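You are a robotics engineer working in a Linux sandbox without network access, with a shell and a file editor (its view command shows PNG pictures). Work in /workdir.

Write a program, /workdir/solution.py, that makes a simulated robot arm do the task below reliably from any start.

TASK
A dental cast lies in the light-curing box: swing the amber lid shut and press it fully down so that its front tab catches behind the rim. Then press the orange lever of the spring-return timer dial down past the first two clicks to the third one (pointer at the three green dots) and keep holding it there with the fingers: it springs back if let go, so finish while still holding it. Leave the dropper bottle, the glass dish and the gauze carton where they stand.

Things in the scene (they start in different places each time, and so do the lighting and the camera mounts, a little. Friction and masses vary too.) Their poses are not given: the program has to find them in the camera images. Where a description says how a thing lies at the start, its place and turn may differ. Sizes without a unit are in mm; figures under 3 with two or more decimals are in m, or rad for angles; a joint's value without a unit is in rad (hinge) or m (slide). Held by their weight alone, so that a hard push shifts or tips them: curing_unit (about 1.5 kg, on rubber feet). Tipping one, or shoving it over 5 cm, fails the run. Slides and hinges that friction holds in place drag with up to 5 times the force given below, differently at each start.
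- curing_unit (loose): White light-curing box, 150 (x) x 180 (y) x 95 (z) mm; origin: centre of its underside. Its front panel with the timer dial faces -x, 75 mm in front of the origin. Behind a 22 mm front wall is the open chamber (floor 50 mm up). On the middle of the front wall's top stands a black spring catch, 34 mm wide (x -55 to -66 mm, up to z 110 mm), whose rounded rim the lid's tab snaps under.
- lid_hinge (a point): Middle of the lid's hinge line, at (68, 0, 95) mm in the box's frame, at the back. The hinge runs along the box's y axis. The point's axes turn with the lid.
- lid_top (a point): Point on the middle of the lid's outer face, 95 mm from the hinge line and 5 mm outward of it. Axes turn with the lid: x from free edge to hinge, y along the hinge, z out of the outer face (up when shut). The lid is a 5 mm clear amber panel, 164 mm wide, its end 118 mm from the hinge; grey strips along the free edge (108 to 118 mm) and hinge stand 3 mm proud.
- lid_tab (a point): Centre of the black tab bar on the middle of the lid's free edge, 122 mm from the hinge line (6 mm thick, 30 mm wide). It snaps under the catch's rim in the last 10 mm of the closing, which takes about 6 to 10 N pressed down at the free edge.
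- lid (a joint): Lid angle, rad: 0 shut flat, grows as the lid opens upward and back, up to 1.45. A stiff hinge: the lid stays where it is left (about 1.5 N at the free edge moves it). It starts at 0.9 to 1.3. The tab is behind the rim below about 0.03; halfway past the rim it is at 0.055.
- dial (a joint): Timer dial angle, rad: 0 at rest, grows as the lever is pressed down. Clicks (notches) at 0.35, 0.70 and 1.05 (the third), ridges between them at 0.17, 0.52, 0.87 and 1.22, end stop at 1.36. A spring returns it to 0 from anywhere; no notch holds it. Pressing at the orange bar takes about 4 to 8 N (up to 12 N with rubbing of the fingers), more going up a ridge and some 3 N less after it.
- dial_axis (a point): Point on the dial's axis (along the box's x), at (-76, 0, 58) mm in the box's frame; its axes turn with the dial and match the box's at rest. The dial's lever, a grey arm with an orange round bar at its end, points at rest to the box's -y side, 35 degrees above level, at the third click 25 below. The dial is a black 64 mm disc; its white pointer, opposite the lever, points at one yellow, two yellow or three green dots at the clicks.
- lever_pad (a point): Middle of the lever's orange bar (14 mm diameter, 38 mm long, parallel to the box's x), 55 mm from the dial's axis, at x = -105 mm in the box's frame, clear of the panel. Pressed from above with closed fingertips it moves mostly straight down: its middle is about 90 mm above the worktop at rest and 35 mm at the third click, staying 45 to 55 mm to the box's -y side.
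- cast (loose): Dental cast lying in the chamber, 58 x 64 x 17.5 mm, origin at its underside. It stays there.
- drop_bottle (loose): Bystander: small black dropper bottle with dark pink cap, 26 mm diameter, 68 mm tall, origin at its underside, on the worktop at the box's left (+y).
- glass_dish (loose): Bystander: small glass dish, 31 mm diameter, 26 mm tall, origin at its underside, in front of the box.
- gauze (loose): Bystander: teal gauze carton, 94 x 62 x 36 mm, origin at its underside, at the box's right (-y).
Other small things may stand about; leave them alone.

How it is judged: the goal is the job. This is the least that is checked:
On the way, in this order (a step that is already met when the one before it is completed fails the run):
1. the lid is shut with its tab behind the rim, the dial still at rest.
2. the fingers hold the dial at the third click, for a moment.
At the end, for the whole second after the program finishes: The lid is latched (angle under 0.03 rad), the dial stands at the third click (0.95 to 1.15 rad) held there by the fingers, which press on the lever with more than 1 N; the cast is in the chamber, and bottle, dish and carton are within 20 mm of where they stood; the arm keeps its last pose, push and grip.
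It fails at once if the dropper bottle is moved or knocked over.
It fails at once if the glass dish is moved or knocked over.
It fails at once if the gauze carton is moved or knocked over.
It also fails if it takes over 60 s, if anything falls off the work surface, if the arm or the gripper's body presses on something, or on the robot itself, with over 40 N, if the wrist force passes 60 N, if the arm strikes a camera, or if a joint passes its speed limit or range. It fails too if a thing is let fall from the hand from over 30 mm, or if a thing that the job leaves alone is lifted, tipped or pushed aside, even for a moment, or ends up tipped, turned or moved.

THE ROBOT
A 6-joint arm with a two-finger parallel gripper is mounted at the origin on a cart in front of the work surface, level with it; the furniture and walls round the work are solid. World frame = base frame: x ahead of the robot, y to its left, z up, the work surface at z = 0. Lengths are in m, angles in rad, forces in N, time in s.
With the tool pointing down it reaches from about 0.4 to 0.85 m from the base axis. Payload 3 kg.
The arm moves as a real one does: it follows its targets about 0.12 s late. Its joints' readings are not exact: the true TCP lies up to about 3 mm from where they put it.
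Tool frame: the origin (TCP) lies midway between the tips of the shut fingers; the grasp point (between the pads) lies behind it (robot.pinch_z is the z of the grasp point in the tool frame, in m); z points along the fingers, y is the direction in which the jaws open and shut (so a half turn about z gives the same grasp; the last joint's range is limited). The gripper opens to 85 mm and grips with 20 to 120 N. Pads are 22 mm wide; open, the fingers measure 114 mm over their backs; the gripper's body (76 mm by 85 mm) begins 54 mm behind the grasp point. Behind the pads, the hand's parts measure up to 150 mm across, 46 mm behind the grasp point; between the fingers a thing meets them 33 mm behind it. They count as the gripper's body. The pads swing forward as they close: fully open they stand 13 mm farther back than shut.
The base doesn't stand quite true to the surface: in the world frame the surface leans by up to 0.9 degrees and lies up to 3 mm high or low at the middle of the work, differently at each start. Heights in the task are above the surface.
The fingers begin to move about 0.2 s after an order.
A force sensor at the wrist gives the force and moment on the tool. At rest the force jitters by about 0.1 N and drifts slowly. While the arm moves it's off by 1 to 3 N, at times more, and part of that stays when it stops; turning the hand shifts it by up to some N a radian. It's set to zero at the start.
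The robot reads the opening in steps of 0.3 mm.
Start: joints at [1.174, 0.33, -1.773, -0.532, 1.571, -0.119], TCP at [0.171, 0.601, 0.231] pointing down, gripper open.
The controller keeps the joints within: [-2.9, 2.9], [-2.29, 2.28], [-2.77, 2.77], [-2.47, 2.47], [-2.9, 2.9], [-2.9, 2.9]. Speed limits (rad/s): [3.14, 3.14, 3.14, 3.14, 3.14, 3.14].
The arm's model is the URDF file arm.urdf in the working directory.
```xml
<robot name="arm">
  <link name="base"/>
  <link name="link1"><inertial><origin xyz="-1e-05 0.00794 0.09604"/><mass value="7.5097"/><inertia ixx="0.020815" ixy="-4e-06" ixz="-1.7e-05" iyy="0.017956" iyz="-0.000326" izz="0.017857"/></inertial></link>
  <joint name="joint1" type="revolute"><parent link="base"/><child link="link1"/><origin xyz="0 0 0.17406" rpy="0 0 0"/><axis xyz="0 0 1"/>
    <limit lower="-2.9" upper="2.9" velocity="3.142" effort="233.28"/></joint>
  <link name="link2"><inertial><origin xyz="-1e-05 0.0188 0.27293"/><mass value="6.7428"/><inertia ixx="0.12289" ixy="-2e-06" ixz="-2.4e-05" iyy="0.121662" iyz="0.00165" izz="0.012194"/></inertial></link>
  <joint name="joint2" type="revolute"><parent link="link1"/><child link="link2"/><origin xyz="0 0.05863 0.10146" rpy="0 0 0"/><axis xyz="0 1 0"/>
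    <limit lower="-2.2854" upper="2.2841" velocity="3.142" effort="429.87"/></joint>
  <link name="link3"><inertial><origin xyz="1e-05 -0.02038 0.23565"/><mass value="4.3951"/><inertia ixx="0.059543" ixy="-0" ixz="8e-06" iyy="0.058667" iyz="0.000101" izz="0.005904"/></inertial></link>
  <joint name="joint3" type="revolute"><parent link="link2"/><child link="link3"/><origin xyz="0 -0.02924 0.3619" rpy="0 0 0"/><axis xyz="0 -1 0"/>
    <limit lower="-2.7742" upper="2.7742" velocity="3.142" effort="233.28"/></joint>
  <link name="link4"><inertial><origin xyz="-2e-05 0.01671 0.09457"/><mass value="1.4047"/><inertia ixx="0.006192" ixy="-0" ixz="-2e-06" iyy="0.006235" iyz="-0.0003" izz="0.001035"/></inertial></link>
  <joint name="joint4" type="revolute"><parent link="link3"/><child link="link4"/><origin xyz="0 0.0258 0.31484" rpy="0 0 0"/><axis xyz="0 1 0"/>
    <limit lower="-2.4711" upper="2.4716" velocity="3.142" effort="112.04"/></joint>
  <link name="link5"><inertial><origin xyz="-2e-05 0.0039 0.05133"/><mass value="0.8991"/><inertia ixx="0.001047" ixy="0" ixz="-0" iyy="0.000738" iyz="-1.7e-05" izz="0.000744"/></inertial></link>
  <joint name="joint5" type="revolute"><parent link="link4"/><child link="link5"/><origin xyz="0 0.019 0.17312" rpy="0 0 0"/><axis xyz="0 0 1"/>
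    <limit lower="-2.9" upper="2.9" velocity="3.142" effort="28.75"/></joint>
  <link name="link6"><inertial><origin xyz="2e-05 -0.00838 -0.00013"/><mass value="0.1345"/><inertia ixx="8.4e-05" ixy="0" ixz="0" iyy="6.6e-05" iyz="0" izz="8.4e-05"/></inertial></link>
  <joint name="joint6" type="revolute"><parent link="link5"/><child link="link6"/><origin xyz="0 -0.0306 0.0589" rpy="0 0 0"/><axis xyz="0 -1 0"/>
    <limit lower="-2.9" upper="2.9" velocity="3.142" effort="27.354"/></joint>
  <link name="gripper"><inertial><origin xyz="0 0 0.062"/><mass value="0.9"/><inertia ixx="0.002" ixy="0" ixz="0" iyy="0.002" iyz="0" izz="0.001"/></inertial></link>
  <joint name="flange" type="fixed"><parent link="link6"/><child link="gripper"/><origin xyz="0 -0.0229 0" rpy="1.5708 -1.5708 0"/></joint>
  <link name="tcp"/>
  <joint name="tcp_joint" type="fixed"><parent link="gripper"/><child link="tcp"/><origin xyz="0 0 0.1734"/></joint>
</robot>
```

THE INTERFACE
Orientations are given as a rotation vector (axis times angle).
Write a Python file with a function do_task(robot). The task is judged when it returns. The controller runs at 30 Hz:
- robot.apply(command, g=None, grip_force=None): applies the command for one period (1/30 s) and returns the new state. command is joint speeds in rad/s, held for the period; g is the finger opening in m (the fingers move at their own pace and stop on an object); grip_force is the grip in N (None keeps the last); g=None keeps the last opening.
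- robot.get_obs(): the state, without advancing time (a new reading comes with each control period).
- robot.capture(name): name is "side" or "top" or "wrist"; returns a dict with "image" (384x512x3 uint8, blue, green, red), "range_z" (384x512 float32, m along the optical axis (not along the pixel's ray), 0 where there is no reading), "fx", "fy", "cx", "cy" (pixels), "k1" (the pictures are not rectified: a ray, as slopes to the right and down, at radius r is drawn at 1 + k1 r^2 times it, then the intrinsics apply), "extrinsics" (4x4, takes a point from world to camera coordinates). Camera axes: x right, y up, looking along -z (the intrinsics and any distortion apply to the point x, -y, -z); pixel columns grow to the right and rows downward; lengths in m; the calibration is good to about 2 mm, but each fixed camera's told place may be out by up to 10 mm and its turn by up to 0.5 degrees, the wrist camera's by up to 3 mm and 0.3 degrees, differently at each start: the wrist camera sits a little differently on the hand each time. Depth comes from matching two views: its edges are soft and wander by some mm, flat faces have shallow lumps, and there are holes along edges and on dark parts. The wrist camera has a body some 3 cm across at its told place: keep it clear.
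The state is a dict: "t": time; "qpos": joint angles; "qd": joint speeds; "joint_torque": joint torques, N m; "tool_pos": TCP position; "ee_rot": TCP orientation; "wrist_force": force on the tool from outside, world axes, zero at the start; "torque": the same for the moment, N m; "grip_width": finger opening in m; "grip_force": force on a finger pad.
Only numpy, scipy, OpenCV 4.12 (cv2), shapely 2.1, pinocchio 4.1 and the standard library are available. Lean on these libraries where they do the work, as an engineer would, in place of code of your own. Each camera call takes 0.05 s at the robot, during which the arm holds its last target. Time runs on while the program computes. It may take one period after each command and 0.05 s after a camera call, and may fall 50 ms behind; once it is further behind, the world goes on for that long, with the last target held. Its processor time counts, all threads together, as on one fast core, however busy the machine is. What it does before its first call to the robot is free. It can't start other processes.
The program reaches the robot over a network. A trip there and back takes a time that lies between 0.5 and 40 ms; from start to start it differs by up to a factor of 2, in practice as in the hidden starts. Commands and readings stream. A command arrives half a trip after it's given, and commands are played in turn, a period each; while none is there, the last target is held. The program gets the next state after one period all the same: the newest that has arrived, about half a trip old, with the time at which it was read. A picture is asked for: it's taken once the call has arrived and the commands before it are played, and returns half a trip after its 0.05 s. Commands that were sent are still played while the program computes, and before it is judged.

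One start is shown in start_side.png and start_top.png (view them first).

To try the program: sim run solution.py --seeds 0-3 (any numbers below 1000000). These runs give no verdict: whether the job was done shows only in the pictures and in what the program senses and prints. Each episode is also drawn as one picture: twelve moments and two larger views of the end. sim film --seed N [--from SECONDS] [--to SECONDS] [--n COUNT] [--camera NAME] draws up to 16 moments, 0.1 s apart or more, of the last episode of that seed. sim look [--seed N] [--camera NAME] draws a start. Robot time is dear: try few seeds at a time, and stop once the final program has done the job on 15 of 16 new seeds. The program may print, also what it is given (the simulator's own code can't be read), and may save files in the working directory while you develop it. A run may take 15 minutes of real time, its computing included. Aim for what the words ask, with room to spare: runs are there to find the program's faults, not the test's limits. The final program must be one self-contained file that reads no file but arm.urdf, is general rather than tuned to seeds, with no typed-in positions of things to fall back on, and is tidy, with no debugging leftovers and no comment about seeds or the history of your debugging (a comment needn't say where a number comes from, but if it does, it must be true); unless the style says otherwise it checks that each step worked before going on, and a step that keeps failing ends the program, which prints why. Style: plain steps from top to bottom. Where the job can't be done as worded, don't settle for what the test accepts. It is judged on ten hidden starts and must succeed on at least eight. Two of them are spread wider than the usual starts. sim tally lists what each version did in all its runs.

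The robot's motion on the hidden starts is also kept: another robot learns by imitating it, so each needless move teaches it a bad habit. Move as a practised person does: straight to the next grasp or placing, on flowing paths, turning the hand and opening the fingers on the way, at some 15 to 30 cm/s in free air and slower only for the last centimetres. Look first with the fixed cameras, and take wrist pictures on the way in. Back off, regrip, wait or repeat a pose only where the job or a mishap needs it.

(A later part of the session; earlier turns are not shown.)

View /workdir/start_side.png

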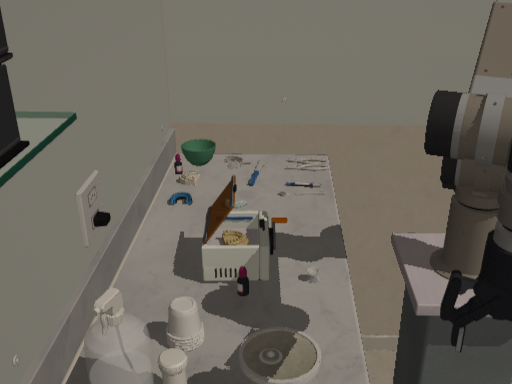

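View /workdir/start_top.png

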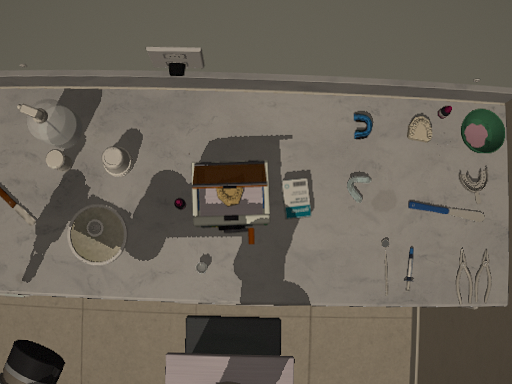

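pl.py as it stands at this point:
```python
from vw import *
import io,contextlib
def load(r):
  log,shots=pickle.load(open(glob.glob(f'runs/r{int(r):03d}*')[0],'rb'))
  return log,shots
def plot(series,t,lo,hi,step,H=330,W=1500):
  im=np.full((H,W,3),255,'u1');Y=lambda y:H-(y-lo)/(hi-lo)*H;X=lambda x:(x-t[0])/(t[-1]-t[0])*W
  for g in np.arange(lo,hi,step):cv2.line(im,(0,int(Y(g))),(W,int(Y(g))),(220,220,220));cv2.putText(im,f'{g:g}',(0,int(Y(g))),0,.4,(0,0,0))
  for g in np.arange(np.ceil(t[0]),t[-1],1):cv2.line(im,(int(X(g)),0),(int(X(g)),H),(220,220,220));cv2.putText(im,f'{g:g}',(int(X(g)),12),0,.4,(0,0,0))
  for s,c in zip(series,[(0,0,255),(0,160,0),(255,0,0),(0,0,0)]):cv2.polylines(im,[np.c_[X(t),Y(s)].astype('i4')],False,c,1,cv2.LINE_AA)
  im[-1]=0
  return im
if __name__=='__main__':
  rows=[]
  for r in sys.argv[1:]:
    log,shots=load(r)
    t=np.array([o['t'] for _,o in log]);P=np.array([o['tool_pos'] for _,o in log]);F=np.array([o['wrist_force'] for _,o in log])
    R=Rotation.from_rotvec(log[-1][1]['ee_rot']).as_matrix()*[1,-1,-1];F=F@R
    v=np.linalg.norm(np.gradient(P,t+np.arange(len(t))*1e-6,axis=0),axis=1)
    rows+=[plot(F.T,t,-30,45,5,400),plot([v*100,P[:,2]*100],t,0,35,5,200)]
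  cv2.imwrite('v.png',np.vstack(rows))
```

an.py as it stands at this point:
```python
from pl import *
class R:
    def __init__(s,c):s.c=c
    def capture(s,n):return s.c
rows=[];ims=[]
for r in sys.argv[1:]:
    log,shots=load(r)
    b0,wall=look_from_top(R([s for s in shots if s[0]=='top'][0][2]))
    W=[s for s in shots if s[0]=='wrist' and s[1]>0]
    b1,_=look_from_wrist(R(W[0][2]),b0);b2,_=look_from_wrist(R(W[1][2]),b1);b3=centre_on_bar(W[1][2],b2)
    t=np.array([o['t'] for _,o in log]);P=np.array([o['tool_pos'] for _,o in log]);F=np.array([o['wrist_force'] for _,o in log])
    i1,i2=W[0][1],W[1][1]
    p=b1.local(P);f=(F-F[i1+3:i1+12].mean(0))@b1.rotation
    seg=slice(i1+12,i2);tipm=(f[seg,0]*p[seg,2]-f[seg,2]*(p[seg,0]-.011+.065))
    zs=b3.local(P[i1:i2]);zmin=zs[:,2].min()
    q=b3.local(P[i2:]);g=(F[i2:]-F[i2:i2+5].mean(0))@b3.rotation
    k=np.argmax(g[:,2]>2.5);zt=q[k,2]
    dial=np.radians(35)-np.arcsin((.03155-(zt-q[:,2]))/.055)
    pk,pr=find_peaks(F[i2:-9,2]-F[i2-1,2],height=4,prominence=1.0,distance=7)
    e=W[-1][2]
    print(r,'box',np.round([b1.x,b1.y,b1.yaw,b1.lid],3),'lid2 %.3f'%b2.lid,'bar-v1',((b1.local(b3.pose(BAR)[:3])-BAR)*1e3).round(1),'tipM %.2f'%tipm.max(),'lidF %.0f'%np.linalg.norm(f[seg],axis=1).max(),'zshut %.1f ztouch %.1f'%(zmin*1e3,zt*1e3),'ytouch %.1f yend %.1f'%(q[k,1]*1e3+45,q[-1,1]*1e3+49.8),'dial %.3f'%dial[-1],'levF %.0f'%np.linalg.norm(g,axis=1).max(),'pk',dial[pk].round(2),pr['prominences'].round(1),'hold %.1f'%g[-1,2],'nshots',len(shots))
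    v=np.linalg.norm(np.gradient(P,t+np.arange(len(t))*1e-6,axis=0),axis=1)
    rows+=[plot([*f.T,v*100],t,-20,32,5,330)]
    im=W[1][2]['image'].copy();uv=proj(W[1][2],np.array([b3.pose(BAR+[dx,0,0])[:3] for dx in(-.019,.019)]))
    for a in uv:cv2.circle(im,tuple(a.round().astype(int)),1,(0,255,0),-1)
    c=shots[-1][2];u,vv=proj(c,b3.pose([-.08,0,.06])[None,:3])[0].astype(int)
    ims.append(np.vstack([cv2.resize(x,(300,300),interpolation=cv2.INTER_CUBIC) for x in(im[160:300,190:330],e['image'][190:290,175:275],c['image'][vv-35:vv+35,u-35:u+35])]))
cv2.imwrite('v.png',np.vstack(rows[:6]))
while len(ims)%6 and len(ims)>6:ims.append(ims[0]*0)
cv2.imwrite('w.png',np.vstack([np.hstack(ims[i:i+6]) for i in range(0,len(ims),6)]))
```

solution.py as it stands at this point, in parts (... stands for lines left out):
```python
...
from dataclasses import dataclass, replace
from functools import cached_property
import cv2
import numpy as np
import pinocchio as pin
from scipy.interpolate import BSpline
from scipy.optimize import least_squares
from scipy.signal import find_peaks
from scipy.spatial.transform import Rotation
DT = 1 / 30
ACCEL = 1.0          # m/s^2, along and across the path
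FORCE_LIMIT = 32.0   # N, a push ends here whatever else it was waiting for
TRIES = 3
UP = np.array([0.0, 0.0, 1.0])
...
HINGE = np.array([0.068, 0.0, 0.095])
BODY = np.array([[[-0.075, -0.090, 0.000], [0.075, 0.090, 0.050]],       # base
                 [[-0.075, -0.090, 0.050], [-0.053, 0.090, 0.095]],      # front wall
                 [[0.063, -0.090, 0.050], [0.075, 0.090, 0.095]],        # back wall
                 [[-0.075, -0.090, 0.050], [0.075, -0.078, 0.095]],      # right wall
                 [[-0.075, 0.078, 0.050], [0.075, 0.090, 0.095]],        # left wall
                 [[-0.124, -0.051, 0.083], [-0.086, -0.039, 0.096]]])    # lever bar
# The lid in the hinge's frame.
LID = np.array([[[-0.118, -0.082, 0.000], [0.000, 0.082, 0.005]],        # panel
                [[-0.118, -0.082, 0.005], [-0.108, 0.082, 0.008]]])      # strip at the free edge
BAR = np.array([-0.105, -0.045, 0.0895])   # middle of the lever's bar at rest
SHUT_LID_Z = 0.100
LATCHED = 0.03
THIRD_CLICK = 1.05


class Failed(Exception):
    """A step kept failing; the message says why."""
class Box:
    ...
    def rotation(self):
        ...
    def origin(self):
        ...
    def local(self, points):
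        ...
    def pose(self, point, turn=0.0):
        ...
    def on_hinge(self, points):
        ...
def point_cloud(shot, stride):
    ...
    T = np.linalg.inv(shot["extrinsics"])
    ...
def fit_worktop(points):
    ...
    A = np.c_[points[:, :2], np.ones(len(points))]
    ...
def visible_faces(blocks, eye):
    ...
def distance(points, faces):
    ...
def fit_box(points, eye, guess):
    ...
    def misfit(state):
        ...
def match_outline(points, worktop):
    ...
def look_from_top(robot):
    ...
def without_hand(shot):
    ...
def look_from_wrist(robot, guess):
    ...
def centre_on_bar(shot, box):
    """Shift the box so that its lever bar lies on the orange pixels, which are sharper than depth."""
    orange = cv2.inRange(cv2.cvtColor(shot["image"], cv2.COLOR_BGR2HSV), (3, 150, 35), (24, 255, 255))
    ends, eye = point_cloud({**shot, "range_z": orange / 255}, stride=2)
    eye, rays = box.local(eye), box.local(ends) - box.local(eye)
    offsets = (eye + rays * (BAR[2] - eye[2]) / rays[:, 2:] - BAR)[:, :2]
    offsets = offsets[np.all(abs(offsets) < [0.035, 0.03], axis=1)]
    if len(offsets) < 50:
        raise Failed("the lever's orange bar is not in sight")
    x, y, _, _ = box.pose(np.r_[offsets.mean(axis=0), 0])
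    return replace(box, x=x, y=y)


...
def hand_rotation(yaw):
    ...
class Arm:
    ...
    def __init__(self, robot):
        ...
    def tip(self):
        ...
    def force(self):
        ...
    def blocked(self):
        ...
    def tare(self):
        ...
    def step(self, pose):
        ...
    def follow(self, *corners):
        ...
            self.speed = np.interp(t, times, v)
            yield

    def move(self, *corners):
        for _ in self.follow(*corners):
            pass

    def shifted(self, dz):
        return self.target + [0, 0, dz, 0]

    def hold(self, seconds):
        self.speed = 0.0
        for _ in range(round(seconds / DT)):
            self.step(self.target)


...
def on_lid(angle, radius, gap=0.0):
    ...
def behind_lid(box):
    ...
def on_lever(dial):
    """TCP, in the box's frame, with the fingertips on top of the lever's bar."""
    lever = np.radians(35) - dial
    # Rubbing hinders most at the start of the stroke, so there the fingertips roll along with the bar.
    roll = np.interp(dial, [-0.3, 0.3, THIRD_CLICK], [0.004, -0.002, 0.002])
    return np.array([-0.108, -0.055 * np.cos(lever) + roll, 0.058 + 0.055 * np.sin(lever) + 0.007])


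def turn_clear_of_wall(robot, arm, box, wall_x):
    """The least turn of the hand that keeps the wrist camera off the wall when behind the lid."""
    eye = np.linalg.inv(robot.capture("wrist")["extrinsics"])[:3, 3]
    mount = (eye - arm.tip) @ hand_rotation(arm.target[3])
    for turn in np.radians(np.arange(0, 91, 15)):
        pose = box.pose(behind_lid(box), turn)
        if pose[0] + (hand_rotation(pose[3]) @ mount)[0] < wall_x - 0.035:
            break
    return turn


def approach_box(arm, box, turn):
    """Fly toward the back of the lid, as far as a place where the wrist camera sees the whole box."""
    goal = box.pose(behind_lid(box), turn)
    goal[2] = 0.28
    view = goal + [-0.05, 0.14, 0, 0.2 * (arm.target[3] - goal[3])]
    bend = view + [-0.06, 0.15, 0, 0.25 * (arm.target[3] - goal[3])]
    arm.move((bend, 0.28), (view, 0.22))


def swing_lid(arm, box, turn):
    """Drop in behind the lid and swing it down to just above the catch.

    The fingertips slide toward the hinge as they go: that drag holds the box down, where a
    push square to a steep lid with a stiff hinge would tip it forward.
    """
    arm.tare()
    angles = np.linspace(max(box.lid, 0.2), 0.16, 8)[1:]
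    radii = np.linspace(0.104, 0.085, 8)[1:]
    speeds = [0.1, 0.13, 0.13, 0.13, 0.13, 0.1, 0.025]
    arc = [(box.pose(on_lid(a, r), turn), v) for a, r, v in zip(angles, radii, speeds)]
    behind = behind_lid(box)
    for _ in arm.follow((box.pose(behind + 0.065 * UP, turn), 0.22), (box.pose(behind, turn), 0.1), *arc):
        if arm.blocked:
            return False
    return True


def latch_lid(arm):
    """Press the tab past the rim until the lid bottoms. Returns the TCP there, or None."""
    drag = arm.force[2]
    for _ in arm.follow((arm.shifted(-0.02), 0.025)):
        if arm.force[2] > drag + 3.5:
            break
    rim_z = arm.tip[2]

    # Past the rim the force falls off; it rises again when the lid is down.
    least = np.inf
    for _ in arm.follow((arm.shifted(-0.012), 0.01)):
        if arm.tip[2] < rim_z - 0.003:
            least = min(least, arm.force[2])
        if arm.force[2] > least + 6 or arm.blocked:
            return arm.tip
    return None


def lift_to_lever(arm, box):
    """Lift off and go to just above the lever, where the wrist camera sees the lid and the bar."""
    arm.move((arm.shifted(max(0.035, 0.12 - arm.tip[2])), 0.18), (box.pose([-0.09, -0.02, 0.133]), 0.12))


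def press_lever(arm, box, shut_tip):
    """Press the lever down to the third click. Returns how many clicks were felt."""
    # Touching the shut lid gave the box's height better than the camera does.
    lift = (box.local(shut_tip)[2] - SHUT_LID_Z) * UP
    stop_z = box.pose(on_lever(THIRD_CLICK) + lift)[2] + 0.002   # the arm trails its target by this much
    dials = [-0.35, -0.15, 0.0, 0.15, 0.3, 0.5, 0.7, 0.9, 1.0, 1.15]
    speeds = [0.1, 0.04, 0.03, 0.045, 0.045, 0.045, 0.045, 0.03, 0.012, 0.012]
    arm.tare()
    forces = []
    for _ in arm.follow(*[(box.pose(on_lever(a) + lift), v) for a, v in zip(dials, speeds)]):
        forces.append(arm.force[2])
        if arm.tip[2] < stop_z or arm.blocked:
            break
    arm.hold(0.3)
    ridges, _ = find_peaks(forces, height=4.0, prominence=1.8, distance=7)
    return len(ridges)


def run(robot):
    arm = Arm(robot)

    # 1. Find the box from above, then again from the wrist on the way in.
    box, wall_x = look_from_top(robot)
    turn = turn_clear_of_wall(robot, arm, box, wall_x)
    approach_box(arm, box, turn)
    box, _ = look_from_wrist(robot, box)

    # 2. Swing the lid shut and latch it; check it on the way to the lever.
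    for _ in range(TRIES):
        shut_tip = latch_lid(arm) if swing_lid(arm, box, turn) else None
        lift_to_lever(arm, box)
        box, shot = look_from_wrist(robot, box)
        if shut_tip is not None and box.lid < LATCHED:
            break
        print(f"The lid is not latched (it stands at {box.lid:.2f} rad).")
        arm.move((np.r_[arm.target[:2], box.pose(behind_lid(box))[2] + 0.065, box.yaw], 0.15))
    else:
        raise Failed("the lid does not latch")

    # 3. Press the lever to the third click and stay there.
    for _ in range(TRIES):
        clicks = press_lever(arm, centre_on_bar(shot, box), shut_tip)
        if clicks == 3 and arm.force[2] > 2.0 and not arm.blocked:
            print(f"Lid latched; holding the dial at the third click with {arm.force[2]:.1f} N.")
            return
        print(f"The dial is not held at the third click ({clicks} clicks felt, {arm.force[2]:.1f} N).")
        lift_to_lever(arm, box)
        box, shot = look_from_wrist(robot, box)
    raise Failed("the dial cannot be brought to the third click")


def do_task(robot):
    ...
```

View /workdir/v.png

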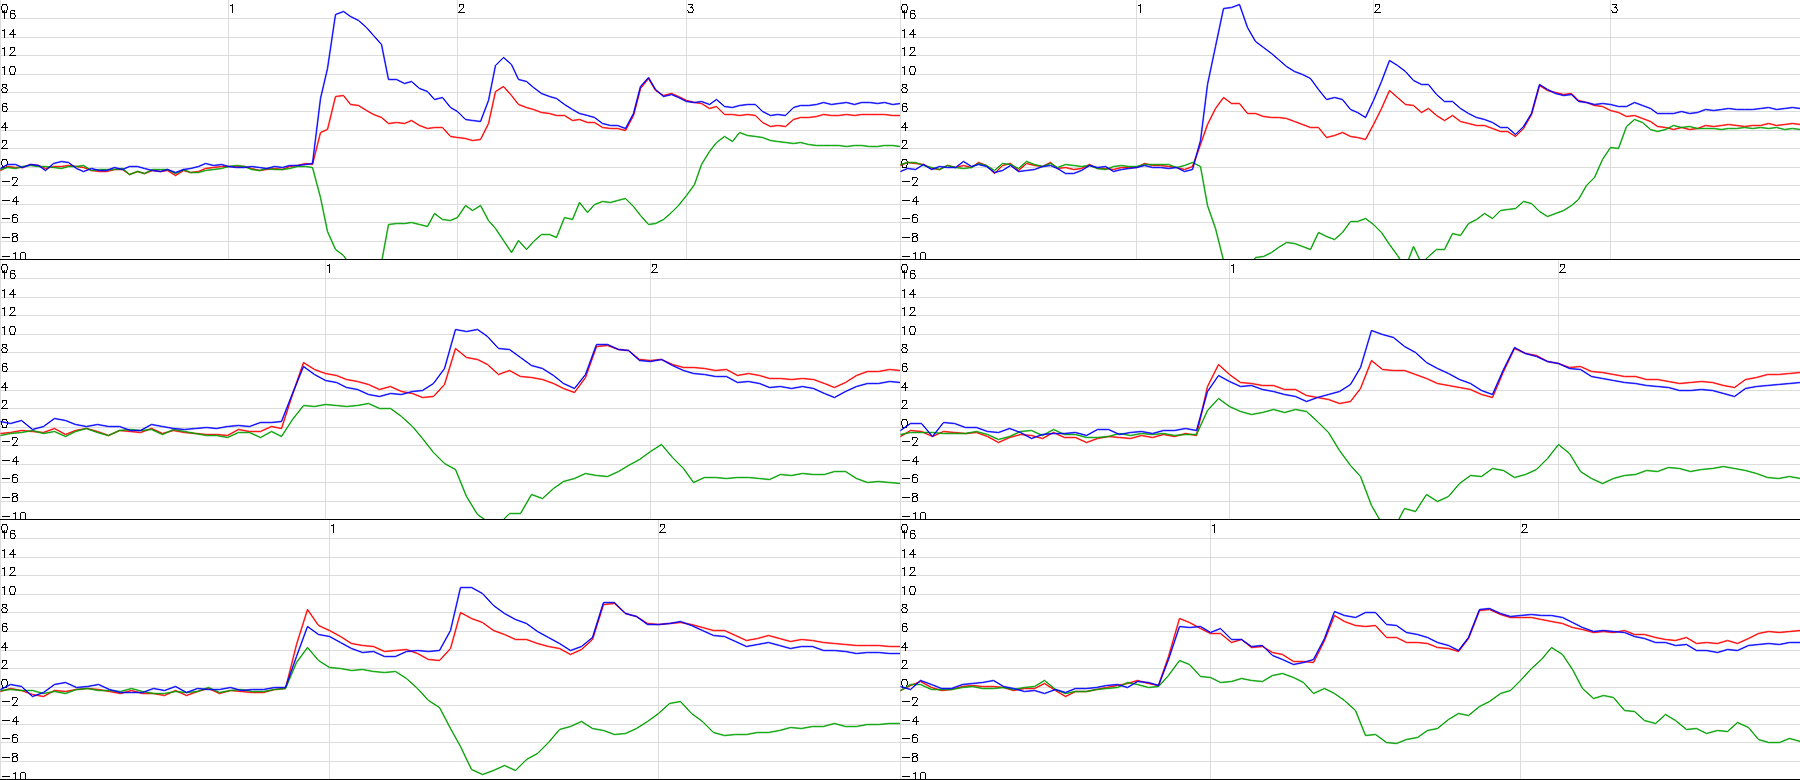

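```bash
cd /workdir; python3 - <<'E'
s=open('solution.py').read()
def rep(a,b):
    global s
    assert s.count(a)==1,a
    s=s.replace(a,b)
rep('''    # Rubbing hinders most at the start of the stroke, so there the fingertips roll along with the bar.
    roll = np.interp(dial, [-0.3, 0.3, THIRD_CLICK], [0.004, -0.002, 0.002])
    return np.array([-0.108, -0.055 * np.cos(lever) + roll, 0.058 + 0.055 * np.sin(lever) + 0.007])''',
'''    # The fingertips roll along with the bar over the part of the stroke where rubbing would hinder.
    roll = np.interp(dial, [-0.35, 0.7, THIRD_CLICK], [0.006, -0.002, -0.001])
    return DIAL_AXIS + [-0.032, roll - LEVER * np.cos(lever), LEVER * np.sin(lever) + BAR_RADIUS]''')
rep("SHUT_LID_Z = 0.100","DIAL_AXIS = np.array([-0.076, 0.0, 0.058])\nLEVER = 0.055\nBAR_RADIUS = 0.007\nSHUT_LID_Z = 0.100")
rep("arm.shifted(-0.02), 0.025","arm.shifted(-0.02), 0.02")
rep("0.13, 0.1, 0.025]","0.13, 0.1, 0.03]")
rep('''    arm.move((arm.shifted(max(0.035, 0.12 - arm.tip[2])), 0.18), (box.pose([-0.09, -0.02, 0.133]), 0.12))
''','''    over = box.pose([-0.098, -0.016, 0.133])
    arm.move((arm.at_height(over[2]), 0.2), (over, 0.14))


def back_off(arm, box):
    """Rise clear of the lid, however it stands, to where the wrist camera sees the whole box."""
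    over = box.pose([0.0, 0.05, FLYING_HEIGHT])
    arm.move((arm.at_height(over[2]), 0.2), (arm.at_height(over[2] + 0.01), 0.2), (over, 0.1))
''')
rep('''    def shifted(self, dz):
        return self.target + [0, 0, dz, 0]
''','''    def at_height(self, z):
        """The pose straight above or below the present target."""
        return np.r_[self.target[:2], z, self.target[3]]
''')
rep("arm.shifted(-0.02)","arm.at_height(arm.target[2] - 0.02)")
rep("arm.shifted(-0.012)","arm.at_height(rim_z - 0.015)")
rep("goal[2] = 0.28","goal[2] = FLYING_HEIGHT")
rep("TRIES = 3\n","FLYING_HEIGHT = 0.28   # m, well above the open lid\nTRIES = 3\n")
rep('''    forces = []
''','''    turning = []
''')
rep('''        forces.append(arm.force[2])
''','''        moment = np.cross(box.local(arm.tip) - lift - DIAL_AXIS, -arm.force @ box.rotation)[0]
        turning.append(moment / LEVER)
''')
rep("find_peaks(forces, height=4.0, prominence=1.8, distance=7)","find_peaks(turning, height=4.0, prominence=2.0, distance=7)")
rep('''        lift_to_lever(arm, box)
        box, shot = look_from_wrist(robot, box)
        if shut_tip is not None and box.lid < LATCHED:
            break
        print(f"The lid is not latched (it stands at {box.lid:.2f} rad).")
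        arm.move((np.r_[arm.target[:2], box.pose(behind_lid(box))[2] + 0.065, box.yaw], 0.15))
''','''        if shut_tip is not None:
            lift_to_lever(arm, box)
            box, shot = look_from_wrist(robot, box)
            if box.lid < LATCHED:
                break
        back_off(arm, box)
        box, _ = look_from_wrist(robot, box)
        print(f"The lid was not pressed home; it stands at {box.lid:.2f} rad.")
''')
open('solution.py','w').write(s)

log=open('logger.py').read()
# forced branches, for testing only
open('t_wall.py','w').write(s.replace("wall_x - 0.035","pose[0] + 0.05")+log)
open('t_retry.py','w').write(s+'''
_l,_p=latch_lid,press_lever
n=[0,0]
def latch_lid(arm):
    n[0]+=1
    if n[0]==1: return arm.tip      # never pressed
    r=_l(arm)
    return None if n[0]==2 else r   # pressed home but reported as missed
def press_lever(arm,box,tip):
    n[1]+=1
    return _p(arm,box,tip+[0,0,0.022*(n[1]==1)])
'''+log)
E
sim run t_wall.py --seeds 6; sim run t_retry.py --seeds 7
```

```text
seed 6: ran (11.61 s, 0.07 s of it while the program computed)
  peaks (forces smoothed over 0.04 s; joint_speed as a share of its limit): {'wrist_N': 25.41, 'joint_speed': 0.37}
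  printed:
    Lid latched; holding the dial at the third click with 4.9 N.
    saved 8
seed 6 drawn, picture: /workdir/pics/film_25_6.png
1 run
seed 7: ran (22.08 s, 0.07 s of it while the program computed)
  peaks (forces smoothed over 0.04 s; joint_speed as a share of its limit): {'wrist_N': 53.53, 'joint_speed': 0.27}
  printed:
    The lid was not pressed home; it stands at 0.23 rad.
    The lid was not pressed home; it stands at 0.00 rad.
    The dial is not held at the third click (2 clicks felt, 4.5 N).
    Lid latched; holding the dial at the third click with 8.1 N.
    saved 9
seed 7 drawn, picture: /workdir/pics/film_26_7.png
1 run
```

```bash
cd /workdir; python3 pl.py 8 9
```

View /workdir/v.png

View /workdir/pics/film_25_6.png

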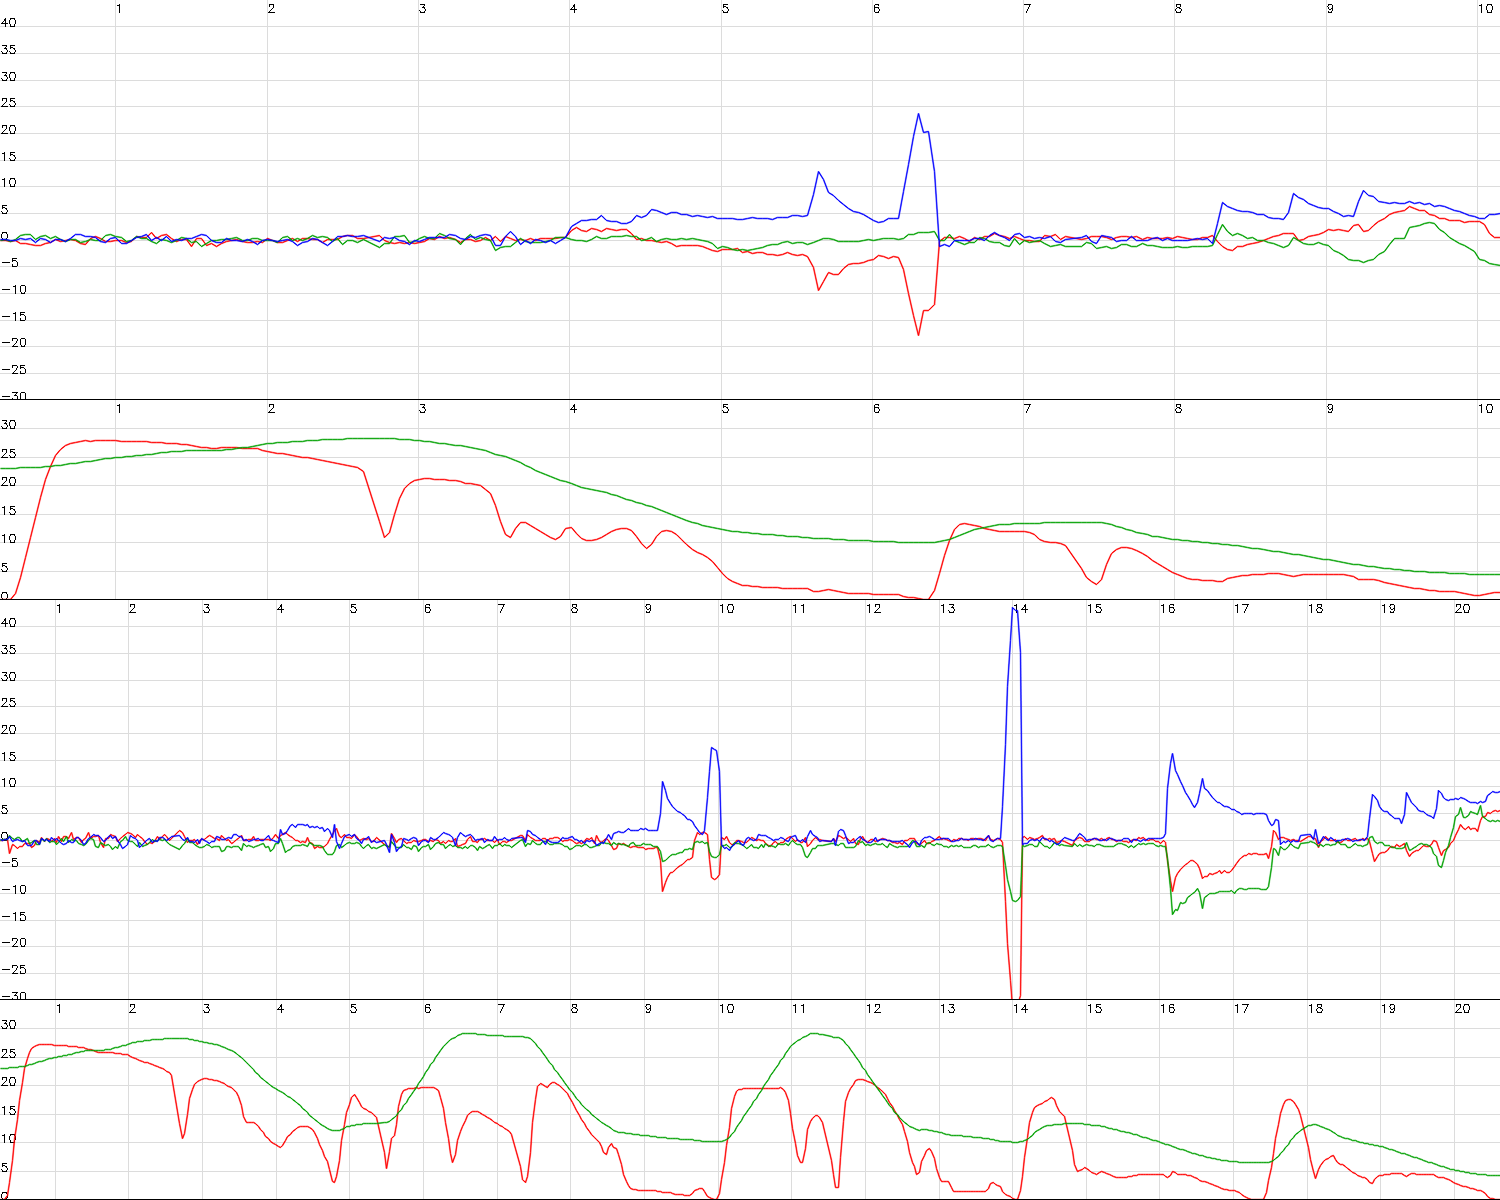

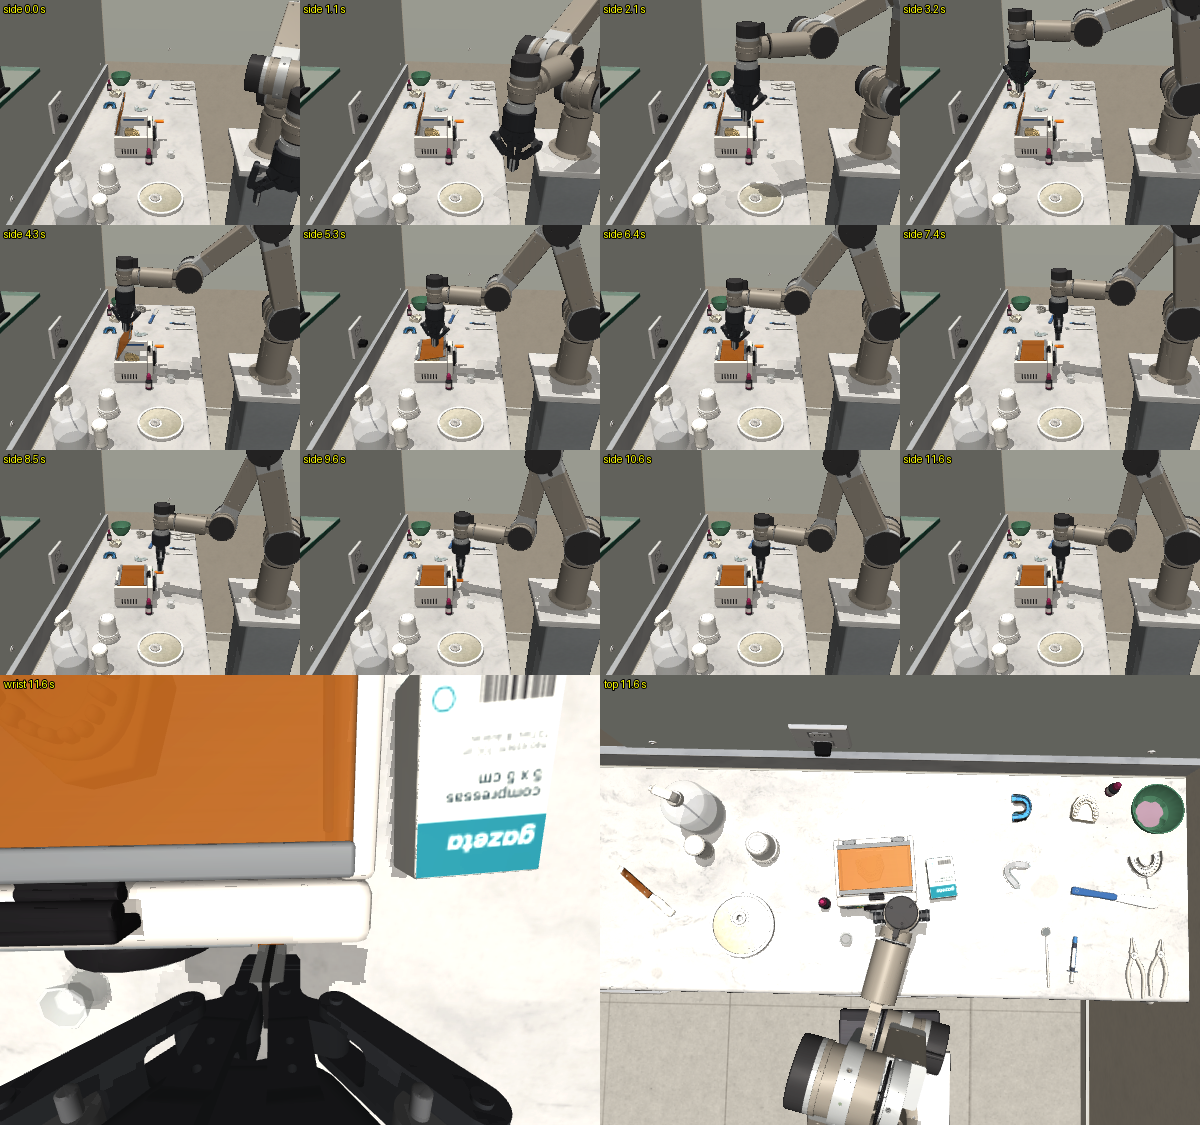

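```bash
cd /workdir; python3 - <<'E'
s=open('solution.py').read()
def rep(a,b):
    global s
    assert s.count(a)==1,a
    s=s.replace(a,b)
rep('''    def hold(self''','''    def ease_off(self):
        """End a downward push at once by taking the target back up to the fingertips."""
        self.step(self.at_height(self.tip[2]))
        self.speed = 0.06

    def hold(self''')
rep('''        if arm.force[2] > least + 6 or arm.blocked:
            return arm.tip
''','''        if arm.force[2] > least + 6 or arm.blocked:
            shut_tip = arm.tip
            arm.ease_off()
            return shut_tip
''')
rep('''        if arm.blocked:
            return False''','''        if arm.blocked:
            arm.ease_off()
            return False''')
rep("(3, 150, 35)","(3, 125, 30)")
open('solution.py','w').write(s)
a=open('an.py').read()
a=a.replace("pk,pr=find_peaks(F[i2:-9,2]-F[i2-1,2],height=4,prominence=1.0,distance=7)","pk,pr=find_peaks(np.cross(q-DIAL_AXIS,-(F[i2:]-F[i2-1])@b3.rotation)[:-9,0]/LEVER,height=3,prominence=1.0,distance=7)").replace("arcsin((.03155-(zt-q[:,2]))/.055)","arcsin(np.clip((.03155-(zt-q[:,2]))/.055,-1,1))").replace("'nshots'","'q3 %.2f'%min(o['qpos'][2] for _,o in log),'nshots'").replace("rows[:6]","rows[:4]").replace("%6 and len(ims)>6","%4").replace("i+6","i+8").replace("len(ims),6)","len(ims),8)").replace("(300,300)","(230,230)")
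open('an.py','w').write(a)
E
cat solution.py logger.py > dev.py; sim run dev.py --seeds 8-15 | grep -v drawn; python3 an.py 10 11 12 13 14 15 16 17
```

View /workdir/w.png

View /workdir/v.png

```text
seed 8: ran (10.89 s, 0.07 s of it while the program computed)
  peaks (forces smoothed over 0.04 s; joint_speed as a share of its limit): {'wrist_N': 27.38, 'joint_speed': 0.17}
  printed:
    Lid latched; holding the dial at the third click with 4.1 N.
    saved 12
seed 9: ran (11.75 s, 0.07 s of it while the program computed)
  peaks (forces smoothed over 0.04 s; joint_speed as a share of its limit): {'wrist_N': 24.91, 'joint_speed': 0.15}
  printed:
    Lid latched; holding the dial at the third click with 5.5 N.
    saved 13
seed 10: ran (11.08 s, 0.07 s of it while the program computed)
  peaks (forces smoothed over 0.04 s; joint_speed as a share of its limit): {'wrist_N': 24.37, 'joint_speed': 0.17}
  printed:
    Lid latched; holding the dial at the third click with 5.4 N.
    saved 10
seed 11: ran (11.11 s, 0.07 s of it while the program computed)
  peaks (forces smoothed over 0.04 s; joint_speed as a share of its limit): {'wrist_N': 31.61, 'joint_speed': 0.17}
  printed:
    Lid latched; holding the dial at the third click with 6.1 N.
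    saved 11
seed 12: ran (11.34 s, 0.05 s of it while the program computed)
  peaks (forces smoothed over 0.04 s; joint_speed as a share of its limit): {'wrist_N': 28.08, 'joint_speed': 0.17}
  printed:
    Lid latched; holding the dial at the third click with 5.5 N.
    saved 14
seed 13: ran (11.12 s, 0.05 s of it while the program computed)
  peaks (forces smoothed over 0.04 s; joint_speed as a share of its limit): {'wrist_N': 30.26, 'joint_speed': 0.17}
  printed:
    Lid latched; holding the dial at the third click with 7.1 N.
    saved 15
seed 14: ran (11.12 s, 0.07 s of it while the program computed)
  peaks (forces smoothed over 0.04 s; joint_speed as a share of its limit): {'wrist_N': 24.96, 'joint_speed': 0.16}
  printed:
    Lid latched; holding the dial at the third click with 7.5 N.
    saved 16
seed 15: ran (10.92 s, 0.07 s of it while the program computed)
  peaks (forces smoothed over 0.04 s; joint_speed as a share of its limit): {'wrist_N': 25.03, 'joint_speed': 0.17}
  printed:
    Lid latched; holding the dial at the third click with 8.1 N.
    saved 17
8 run
10 box [ 0.538 -0.051 -0.278  1.102] lid2 0.001 bar-v1 [ 2.3  1.6 -0.8] tipM 0.35 lidF 26 zshut 100.5 ztouch 96.2 ytouch 2.2 yend -4.9 dial 1.024 levF 10 pk [0.02 0.37 0.71] [4.4 4.1 4.9] hold 5.4 q3 -2.59 nshots 6
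11 box [ 0.534 -0.049 -0.233  0.956] lid2 0.002 bar-v1 [-0.5  2.6 -1.5] tipM 0.44 lidF 36 zshut 100.6 ztouch 95.6 ytouch 1.5 yend -4.4 dial 1.019 levF 10 pk [0.02 0.38 0.72] [3.3 3.7 3.6] hold 5.1 q3 -2.61 nshots 6
12 box [0.524 0.071 0.193 1.25 ] lid2 0.010 bar-v1 [ 1.2  2.9 -1.1] tipM 0.67 lidF 32 zshut 100.7 ztouch 96.1 ytouch 1.6 yend -3.1 dial 1.027 levF 10 pk [0.02 0.37 0.71] [4.5 4.1 4.1] hold 4.0 q3 -2.59 nshots 6
13 box [ 0.626 -0.031  0.515  1.183] lid2 0.006 bar-v1 [ 0.5  3.4 -1. ] tipM 0.42 lidF 26 zshut 99.5 ztouch 95.2 ytouch 3.4 yend -6.7 dial 1.025 levF 12 pk [0.01 0.37 0.72] [4.3 4.9 4.2] hold 4.9 q3 -2.15 nshots 6
14 box [ 6.34e-01 -1.10e-02 -1.00e-03  1.04e+00] lid2 0.009 bar-v1 [ 1.3  1.7 -0.5] tipM 0.41 lidF 29 zshut 99.0 ztouch 94.8 ytouch 2.0 yend -5.0 dial 1.029 levF 11 pk [0.02 0.37 0.73] [3.8 4.1 3.9] hold 5.3 q3 -2.25 nshots 6
15 box [ 0.638  0.079 -0.066  0.928] lid2 0.002 bar-v1 [ 0.4  1.8 -1.2] tipM 0.42 lidF 31 zshut 97.9 ztouch 93.9 ytouch 2.1 yend -5.4 dial 1.039 levF 11 pk [0.02 0.37 0.73] [4.7 4.5 4.9] hold 6.9 q3 -2.26 nshots 6
16 box [ 0.565 -0.016 -0.122  1.157] lid2 0.007 bar-v1 [ 0.2  1.7 -0.4] tipM 0.31 lidF 26 zshut 99.5 ztouch 95.1 ytouch 2.1 yend -4.6 dial 1.027 levF 11 pk [0.02 0.37 0.71] [4.3 4.5 4.9] hold 6.5 q3 -2.50 nshots 6
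17 box [ 0.542  0.077 -0.381  1.134] lid2 0.006 bar-v1 [ 0.5  1.3 -0.3] tipM 0.42 lidF 26 zshut 98.7 ztouch 94.1 ytouch 2.5 yend -5.7 dial 1.031 levF 12 pk [0.02 0.38 0.72] [3.7 4.7 4.1] hold 7.4 q3 -2.59 nshots 6
```

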